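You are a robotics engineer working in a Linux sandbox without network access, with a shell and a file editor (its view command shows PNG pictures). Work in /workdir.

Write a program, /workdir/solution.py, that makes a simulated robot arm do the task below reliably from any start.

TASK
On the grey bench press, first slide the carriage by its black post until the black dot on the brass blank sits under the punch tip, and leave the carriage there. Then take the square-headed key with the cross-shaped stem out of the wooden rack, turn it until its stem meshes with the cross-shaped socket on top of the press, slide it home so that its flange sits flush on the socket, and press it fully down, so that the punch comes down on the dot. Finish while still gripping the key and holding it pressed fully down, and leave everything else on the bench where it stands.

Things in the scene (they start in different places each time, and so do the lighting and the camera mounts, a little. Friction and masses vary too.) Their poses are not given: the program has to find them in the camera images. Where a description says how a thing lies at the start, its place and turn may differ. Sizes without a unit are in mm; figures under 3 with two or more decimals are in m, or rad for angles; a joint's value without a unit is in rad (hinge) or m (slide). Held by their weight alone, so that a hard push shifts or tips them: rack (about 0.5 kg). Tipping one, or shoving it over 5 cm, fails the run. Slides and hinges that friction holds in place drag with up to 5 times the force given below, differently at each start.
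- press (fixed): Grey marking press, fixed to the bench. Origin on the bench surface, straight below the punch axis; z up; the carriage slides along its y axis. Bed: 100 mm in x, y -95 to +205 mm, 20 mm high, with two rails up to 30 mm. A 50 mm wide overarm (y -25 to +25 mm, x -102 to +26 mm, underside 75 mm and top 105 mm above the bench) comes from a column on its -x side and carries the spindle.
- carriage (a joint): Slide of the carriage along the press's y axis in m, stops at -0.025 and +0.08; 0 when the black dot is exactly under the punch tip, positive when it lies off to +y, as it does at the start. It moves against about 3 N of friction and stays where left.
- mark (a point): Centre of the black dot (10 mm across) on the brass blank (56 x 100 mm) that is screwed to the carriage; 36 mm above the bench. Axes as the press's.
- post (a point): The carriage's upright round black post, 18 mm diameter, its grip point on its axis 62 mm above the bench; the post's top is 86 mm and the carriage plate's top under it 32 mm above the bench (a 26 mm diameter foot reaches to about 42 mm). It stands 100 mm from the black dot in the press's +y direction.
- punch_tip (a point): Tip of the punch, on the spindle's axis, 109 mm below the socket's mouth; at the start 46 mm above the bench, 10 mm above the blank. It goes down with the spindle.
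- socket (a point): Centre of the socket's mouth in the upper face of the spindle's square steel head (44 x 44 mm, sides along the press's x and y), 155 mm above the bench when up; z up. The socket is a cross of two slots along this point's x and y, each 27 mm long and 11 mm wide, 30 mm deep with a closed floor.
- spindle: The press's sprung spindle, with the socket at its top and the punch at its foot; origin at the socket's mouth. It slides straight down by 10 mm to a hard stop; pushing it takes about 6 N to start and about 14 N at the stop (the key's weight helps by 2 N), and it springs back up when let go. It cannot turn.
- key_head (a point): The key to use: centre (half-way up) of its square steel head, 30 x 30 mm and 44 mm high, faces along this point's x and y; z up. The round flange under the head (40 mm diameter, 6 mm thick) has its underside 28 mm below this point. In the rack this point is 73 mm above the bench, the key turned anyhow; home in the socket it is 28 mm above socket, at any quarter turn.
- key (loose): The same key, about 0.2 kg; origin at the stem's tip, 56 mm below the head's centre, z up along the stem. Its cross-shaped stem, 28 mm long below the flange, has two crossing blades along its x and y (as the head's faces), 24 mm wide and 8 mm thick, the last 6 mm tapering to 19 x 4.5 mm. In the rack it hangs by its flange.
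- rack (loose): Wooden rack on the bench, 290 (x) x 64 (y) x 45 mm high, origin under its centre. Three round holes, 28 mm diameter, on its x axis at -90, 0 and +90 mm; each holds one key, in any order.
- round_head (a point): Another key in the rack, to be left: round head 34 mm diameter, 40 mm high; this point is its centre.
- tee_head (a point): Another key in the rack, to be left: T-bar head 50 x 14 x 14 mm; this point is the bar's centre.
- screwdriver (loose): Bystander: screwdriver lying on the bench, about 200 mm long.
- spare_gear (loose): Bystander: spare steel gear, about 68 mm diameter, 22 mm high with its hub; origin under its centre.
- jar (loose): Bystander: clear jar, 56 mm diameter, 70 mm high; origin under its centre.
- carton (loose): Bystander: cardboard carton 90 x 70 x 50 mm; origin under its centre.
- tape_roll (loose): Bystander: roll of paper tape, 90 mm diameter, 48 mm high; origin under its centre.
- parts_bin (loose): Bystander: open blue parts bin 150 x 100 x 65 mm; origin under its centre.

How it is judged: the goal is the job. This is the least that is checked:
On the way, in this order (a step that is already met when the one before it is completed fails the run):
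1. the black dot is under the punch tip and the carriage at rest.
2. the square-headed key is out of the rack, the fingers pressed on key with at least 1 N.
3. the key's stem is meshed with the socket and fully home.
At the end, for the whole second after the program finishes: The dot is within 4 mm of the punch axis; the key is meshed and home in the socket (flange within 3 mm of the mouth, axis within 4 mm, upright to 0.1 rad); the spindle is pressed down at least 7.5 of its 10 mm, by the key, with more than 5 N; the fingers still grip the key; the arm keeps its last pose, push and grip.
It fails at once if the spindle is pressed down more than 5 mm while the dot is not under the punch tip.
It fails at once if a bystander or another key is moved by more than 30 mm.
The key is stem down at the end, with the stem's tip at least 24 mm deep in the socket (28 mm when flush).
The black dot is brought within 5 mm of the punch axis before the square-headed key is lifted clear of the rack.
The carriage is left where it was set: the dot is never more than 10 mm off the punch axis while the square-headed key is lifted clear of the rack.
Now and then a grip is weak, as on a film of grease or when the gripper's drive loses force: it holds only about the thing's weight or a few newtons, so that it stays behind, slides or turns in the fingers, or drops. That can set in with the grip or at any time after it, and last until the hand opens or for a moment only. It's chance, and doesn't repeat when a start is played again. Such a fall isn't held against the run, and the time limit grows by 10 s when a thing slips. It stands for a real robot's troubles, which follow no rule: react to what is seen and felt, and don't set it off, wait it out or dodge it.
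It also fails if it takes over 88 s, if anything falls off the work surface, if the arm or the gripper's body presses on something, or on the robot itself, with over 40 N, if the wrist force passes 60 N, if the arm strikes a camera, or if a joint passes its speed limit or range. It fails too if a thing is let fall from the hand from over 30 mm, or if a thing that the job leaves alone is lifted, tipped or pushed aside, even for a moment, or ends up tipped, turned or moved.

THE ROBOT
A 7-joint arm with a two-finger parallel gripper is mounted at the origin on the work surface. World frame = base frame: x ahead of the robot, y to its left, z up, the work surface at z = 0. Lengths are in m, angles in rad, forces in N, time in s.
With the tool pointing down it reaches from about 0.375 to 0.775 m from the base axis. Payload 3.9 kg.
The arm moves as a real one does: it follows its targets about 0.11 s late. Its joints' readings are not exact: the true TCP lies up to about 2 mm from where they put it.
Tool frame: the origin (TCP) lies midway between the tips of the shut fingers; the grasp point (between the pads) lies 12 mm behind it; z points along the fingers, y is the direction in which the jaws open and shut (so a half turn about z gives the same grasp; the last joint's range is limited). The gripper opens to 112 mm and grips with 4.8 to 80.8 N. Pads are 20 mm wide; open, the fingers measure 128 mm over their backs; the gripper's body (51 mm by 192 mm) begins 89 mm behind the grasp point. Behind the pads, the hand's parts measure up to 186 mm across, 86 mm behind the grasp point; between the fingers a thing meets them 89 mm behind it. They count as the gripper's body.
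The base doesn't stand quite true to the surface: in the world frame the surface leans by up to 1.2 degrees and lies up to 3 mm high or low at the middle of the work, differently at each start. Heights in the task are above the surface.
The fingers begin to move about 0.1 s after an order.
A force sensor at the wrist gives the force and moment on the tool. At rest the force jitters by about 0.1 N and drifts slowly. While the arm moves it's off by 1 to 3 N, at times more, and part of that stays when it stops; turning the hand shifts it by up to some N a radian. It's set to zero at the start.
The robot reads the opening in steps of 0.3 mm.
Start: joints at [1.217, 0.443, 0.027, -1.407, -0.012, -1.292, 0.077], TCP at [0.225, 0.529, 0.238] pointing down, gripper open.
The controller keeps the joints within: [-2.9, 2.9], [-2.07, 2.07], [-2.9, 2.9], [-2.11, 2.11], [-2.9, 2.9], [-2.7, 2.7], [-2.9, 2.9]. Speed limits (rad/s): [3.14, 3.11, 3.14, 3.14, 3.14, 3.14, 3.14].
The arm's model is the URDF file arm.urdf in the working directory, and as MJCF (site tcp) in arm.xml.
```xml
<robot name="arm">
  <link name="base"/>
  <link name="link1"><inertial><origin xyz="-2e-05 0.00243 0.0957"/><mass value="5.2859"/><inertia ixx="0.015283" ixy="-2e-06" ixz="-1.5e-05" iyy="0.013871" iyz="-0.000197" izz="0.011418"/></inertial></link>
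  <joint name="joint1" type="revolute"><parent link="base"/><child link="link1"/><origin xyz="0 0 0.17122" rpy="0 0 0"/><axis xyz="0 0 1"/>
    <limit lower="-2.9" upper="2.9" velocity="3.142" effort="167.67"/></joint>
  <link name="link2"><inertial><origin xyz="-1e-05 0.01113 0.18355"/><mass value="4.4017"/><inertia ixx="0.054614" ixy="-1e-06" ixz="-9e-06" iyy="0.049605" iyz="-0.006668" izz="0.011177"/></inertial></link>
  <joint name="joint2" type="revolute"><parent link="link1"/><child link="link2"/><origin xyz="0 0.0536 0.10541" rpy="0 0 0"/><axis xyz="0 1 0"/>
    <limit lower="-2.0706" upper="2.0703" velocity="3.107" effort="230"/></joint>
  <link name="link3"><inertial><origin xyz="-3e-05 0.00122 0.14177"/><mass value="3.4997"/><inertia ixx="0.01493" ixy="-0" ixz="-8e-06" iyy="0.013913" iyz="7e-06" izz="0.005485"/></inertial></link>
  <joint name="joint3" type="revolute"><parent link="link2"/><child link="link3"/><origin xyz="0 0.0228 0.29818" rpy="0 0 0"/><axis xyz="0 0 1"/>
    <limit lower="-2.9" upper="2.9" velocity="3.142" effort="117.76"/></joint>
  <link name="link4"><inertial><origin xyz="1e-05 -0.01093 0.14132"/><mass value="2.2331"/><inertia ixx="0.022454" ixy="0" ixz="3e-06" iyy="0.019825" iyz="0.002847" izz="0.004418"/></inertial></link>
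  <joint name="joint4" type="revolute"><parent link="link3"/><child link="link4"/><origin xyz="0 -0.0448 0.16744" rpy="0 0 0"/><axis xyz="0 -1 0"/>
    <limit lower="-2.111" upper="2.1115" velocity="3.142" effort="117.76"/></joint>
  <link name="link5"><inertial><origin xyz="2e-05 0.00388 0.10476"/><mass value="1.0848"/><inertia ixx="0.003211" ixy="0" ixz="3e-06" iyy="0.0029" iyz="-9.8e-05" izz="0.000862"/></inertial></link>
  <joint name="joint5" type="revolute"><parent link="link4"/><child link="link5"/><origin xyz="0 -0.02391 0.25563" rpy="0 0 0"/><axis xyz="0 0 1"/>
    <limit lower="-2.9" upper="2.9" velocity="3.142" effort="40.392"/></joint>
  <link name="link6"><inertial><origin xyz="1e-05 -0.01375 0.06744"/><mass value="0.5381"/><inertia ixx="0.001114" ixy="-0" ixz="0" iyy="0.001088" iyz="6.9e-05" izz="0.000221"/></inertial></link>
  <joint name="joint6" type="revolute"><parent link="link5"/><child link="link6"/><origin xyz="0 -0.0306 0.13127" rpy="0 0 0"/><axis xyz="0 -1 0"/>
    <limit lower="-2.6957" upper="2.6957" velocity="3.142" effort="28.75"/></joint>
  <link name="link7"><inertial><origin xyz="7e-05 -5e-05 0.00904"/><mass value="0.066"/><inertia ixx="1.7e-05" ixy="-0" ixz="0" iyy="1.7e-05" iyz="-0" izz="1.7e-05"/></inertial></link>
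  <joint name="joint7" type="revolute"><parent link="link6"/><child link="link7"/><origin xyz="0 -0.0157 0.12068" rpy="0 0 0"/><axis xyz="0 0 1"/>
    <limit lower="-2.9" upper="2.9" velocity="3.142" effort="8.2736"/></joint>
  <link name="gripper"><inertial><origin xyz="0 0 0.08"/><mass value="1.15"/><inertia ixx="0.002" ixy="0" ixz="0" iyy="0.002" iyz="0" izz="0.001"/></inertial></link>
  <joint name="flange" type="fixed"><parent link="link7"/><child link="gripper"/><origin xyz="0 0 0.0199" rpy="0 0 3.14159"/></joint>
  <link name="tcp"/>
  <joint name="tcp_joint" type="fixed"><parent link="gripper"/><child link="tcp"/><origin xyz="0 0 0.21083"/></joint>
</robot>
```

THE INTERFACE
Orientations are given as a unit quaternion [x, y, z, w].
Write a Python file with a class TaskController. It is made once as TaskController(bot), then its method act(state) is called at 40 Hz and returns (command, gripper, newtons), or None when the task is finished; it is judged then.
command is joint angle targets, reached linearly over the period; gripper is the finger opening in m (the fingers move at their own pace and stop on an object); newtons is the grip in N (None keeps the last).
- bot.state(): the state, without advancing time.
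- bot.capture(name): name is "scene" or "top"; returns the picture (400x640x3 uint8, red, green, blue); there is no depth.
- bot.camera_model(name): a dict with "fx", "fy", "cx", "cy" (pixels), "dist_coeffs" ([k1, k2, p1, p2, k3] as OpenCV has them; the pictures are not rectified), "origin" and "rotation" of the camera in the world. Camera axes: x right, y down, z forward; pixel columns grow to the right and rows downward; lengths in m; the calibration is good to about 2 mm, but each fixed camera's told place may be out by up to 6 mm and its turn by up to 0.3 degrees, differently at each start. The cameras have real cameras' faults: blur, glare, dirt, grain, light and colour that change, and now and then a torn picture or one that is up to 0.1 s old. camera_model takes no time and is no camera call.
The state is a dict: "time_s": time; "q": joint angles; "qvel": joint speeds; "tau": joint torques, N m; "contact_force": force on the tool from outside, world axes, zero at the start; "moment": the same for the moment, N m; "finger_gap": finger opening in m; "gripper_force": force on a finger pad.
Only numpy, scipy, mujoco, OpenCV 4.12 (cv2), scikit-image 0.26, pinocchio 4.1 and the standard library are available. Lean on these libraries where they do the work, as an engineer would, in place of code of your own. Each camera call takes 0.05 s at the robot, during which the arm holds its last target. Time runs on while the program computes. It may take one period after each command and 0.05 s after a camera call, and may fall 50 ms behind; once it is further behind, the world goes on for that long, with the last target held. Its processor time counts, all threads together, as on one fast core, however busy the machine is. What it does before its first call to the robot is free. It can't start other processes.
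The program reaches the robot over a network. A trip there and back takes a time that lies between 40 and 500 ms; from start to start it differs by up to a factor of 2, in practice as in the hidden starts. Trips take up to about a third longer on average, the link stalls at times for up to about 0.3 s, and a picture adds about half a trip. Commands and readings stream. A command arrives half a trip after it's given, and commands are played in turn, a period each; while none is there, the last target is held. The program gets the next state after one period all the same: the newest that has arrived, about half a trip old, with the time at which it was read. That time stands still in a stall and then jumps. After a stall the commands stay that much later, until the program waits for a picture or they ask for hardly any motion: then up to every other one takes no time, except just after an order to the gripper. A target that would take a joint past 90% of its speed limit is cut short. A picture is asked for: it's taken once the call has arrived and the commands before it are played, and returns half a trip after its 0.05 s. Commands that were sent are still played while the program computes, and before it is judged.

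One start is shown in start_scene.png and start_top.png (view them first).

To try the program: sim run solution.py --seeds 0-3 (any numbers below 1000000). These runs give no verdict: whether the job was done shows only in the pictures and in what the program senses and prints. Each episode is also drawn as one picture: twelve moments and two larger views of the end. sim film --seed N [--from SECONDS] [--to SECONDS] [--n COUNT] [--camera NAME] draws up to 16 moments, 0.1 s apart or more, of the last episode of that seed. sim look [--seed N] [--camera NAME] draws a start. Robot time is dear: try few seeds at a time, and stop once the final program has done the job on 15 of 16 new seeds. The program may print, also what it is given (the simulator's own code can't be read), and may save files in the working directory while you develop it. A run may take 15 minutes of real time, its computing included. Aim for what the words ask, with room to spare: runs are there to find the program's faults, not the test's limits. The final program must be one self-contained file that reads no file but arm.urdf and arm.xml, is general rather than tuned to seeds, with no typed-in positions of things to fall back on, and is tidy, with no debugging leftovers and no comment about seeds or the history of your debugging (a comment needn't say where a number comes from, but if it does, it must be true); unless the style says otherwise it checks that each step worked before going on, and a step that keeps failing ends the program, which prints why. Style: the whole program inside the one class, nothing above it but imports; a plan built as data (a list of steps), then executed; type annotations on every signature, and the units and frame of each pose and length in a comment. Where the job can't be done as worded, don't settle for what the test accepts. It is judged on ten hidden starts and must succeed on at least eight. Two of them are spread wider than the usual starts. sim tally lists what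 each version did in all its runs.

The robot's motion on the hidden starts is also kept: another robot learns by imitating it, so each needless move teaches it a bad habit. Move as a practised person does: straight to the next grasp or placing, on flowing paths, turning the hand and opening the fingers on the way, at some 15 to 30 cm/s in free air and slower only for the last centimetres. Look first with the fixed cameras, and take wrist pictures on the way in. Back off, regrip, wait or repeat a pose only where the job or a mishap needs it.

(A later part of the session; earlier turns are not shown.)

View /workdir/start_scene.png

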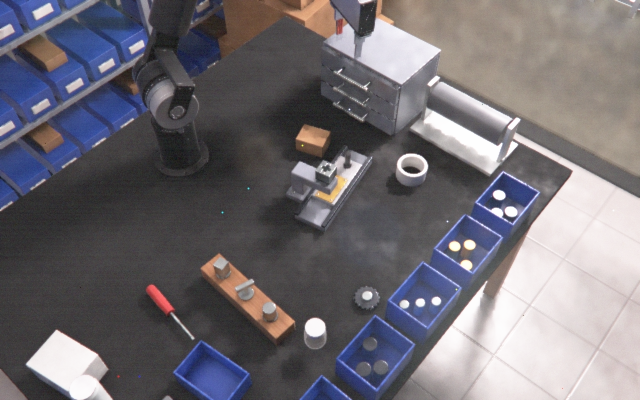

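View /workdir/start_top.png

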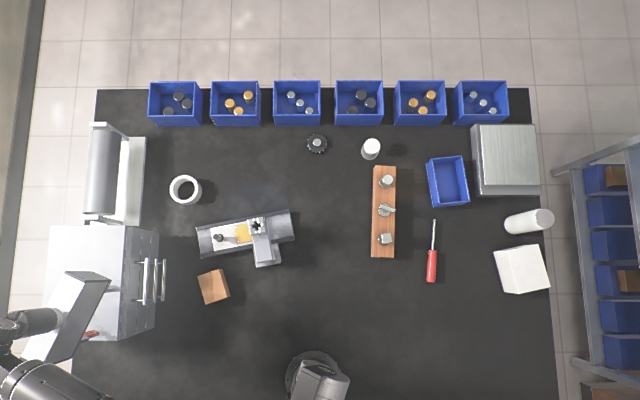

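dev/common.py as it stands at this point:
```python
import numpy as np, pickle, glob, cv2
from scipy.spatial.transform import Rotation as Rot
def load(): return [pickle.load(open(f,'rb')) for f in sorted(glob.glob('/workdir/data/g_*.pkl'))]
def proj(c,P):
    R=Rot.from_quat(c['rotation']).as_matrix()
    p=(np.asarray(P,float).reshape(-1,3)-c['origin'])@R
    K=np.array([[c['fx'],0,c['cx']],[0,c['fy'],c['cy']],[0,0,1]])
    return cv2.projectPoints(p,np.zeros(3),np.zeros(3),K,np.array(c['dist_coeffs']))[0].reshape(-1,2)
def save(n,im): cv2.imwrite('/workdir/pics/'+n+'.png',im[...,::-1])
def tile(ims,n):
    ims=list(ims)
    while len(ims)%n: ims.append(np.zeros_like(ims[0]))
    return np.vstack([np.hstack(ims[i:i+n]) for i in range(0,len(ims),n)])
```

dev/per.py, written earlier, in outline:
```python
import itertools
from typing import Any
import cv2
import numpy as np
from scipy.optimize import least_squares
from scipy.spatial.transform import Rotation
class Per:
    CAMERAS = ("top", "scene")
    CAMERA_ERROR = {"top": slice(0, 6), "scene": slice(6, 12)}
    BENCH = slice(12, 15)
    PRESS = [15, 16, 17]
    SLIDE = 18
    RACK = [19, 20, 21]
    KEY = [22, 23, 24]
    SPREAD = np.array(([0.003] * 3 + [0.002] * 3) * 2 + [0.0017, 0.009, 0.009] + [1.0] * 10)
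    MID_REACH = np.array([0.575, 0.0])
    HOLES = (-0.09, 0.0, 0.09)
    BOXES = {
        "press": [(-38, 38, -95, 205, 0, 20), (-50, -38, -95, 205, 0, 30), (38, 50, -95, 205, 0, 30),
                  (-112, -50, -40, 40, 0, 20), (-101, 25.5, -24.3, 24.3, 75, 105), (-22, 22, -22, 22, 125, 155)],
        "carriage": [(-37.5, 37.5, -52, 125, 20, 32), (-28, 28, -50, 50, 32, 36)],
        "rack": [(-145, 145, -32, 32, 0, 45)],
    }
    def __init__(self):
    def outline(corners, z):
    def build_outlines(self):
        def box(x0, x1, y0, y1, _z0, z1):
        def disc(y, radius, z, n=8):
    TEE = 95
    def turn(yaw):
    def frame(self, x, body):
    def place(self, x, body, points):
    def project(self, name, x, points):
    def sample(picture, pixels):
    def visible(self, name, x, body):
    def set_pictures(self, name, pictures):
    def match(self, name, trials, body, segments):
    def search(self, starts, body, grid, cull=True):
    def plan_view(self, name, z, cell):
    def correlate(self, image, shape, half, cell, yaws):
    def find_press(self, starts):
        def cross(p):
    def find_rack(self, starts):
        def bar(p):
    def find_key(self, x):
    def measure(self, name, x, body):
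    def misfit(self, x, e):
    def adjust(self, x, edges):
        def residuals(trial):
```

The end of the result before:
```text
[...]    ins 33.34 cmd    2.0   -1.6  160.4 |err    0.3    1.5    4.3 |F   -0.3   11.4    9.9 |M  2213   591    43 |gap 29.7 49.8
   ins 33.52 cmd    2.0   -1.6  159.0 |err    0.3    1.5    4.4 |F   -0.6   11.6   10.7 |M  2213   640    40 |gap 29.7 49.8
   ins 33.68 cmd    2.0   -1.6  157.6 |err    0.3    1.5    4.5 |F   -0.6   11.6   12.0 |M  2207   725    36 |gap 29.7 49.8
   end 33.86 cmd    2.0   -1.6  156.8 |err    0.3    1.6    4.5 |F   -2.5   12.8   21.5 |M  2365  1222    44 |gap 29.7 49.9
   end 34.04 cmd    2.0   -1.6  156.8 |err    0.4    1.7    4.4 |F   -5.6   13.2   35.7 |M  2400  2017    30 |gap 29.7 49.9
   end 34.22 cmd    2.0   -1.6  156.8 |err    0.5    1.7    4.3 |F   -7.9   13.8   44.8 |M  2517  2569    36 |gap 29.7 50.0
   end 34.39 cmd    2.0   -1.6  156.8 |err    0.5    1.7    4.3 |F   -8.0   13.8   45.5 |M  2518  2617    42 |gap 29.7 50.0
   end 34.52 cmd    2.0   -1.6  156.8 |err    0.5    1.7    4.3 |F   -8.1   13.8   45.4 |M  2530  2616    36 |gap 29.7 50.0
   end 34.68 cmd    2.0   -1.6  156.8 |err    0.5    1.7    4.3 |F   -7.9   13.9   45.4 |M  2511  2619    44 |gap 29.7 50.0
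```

```bash
cd /workdir/dev; cat > v5.py <<'E'
from common import *
from per import Per
P=Per();o=[]
for f in sorted(glob.glob('/workdir/data/x_*.pkl')):
    d=pickle.load(open(f,'rb'));P.cameras=d['cam'];x=d['x']
    for k,n in((2,'scene'),(1,'top')):
      for im in d['imgs']:
        b='square' if im[0]=='prek' else 'press'
        u=P.project(n,x,P.place(x,b,np.array([[0,.02,.1]])))[0].astype(int)
        o.append(cv2.resize(im[k][u[1]-55:u[1]+55,u[0]-60:u[0]+60],None,fx=4,fy=4,interpolation=cv2.INTER_CUBIC))
save('z',tile(o,4))
E
python v5.py
```

View /workdir/pics/z.png

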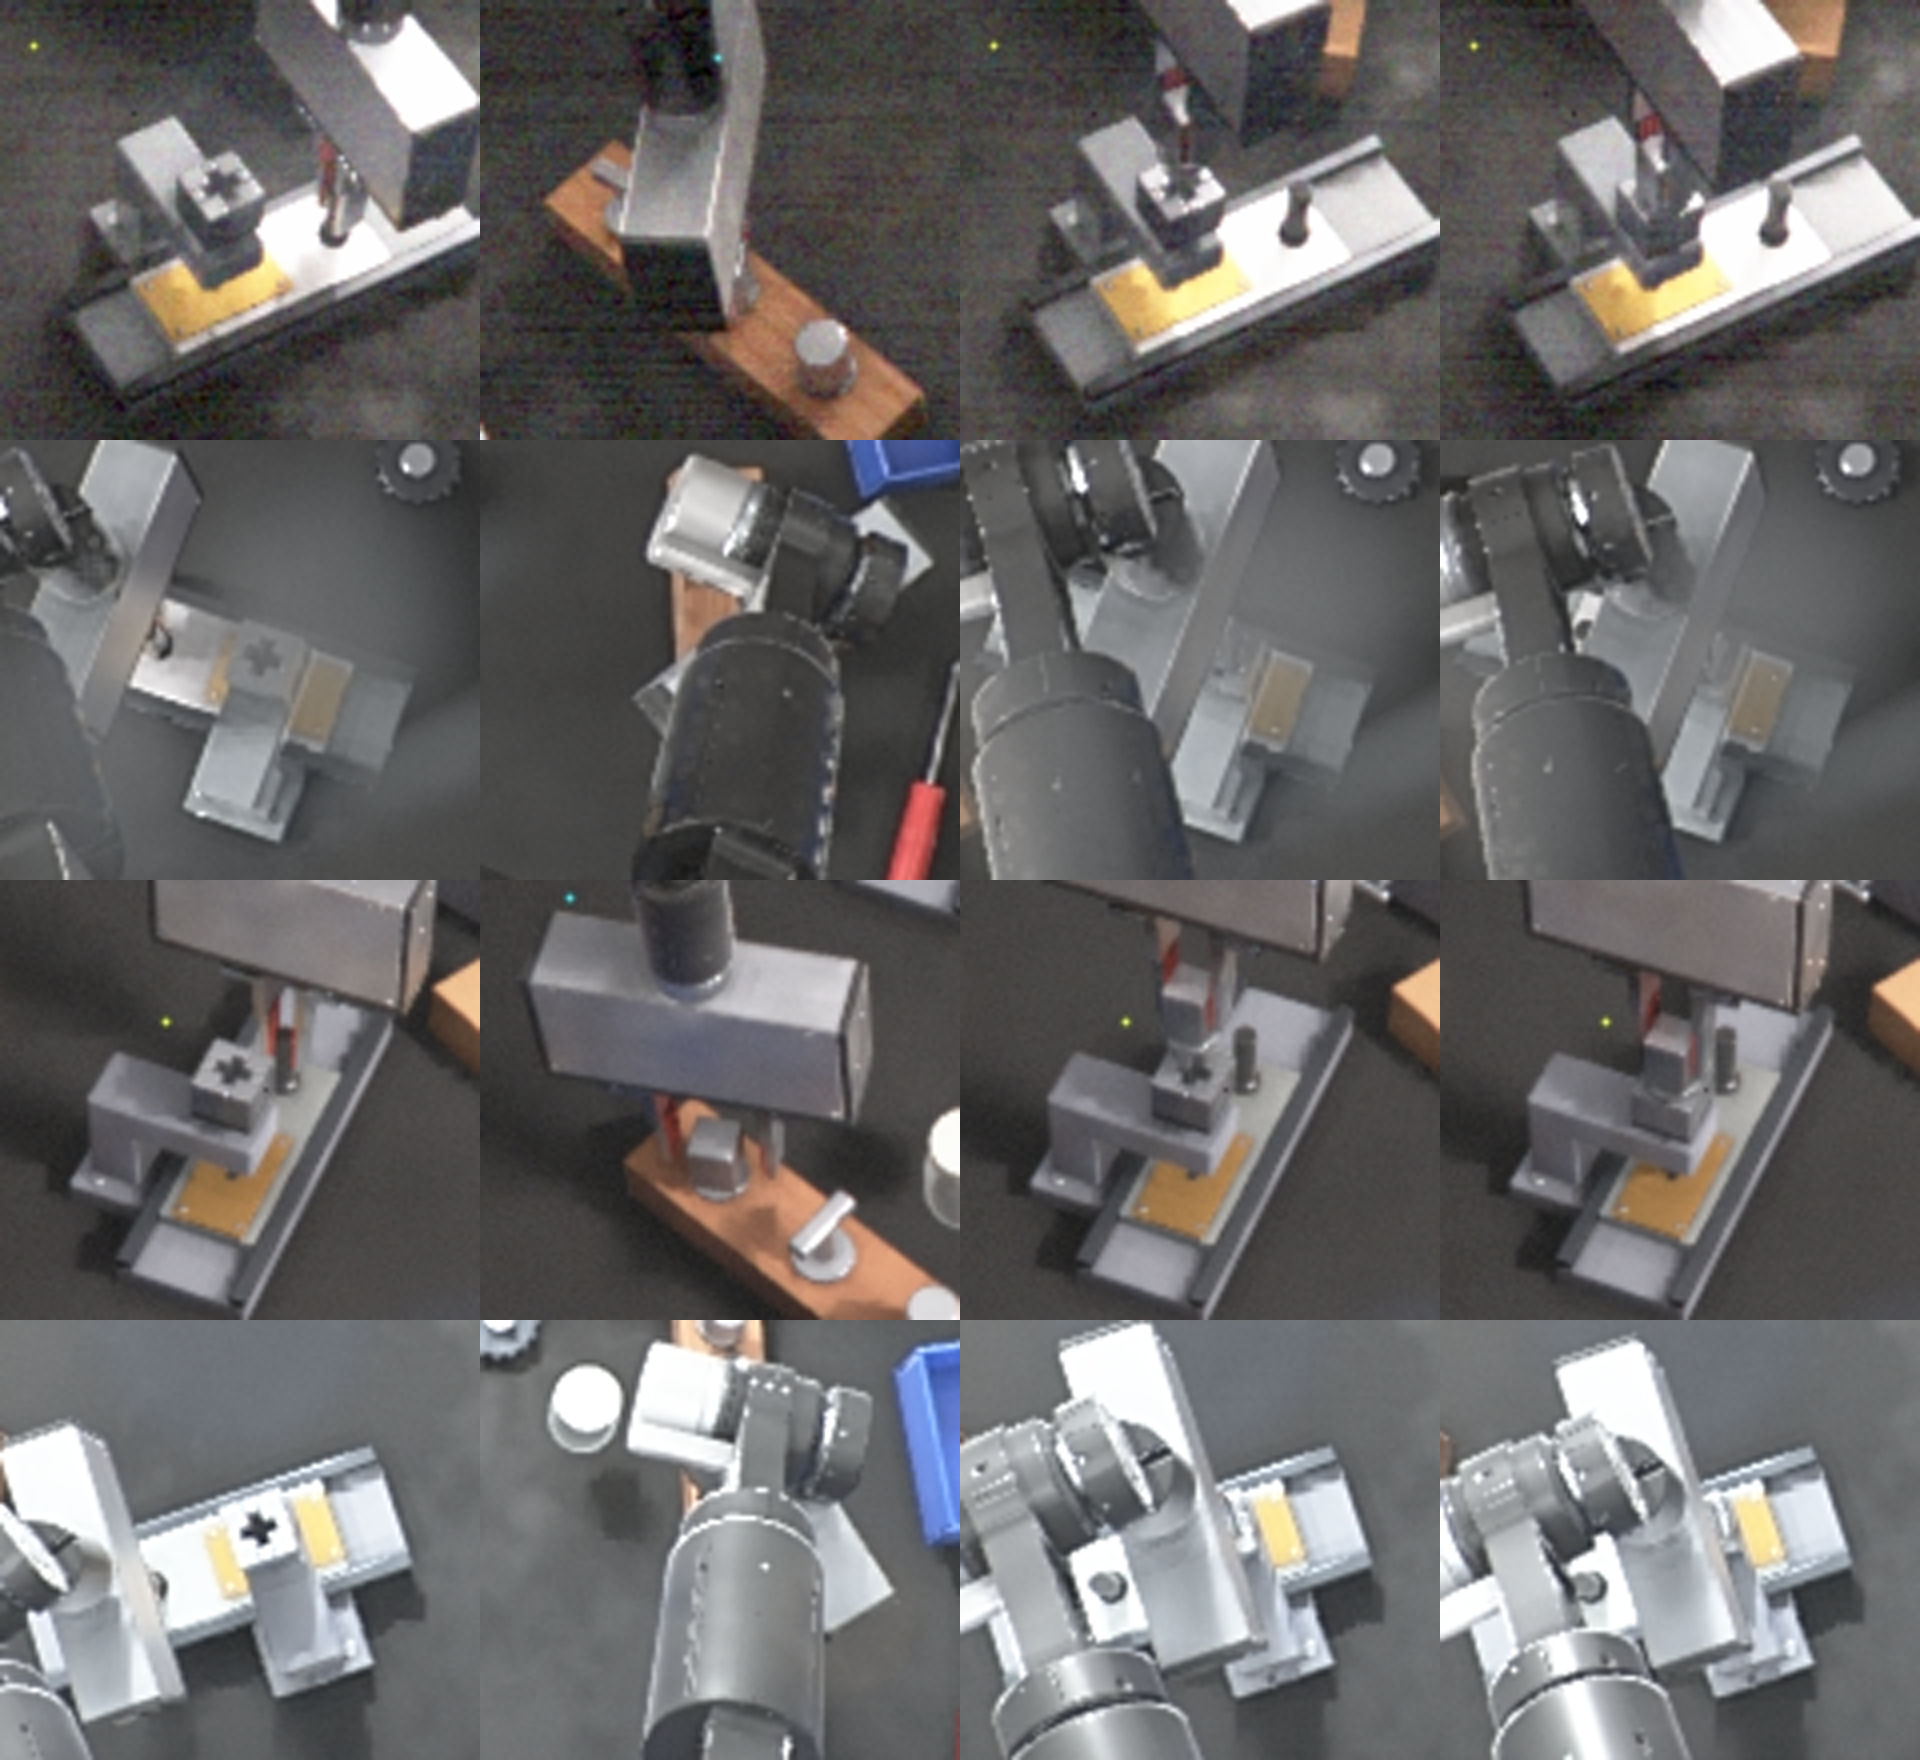

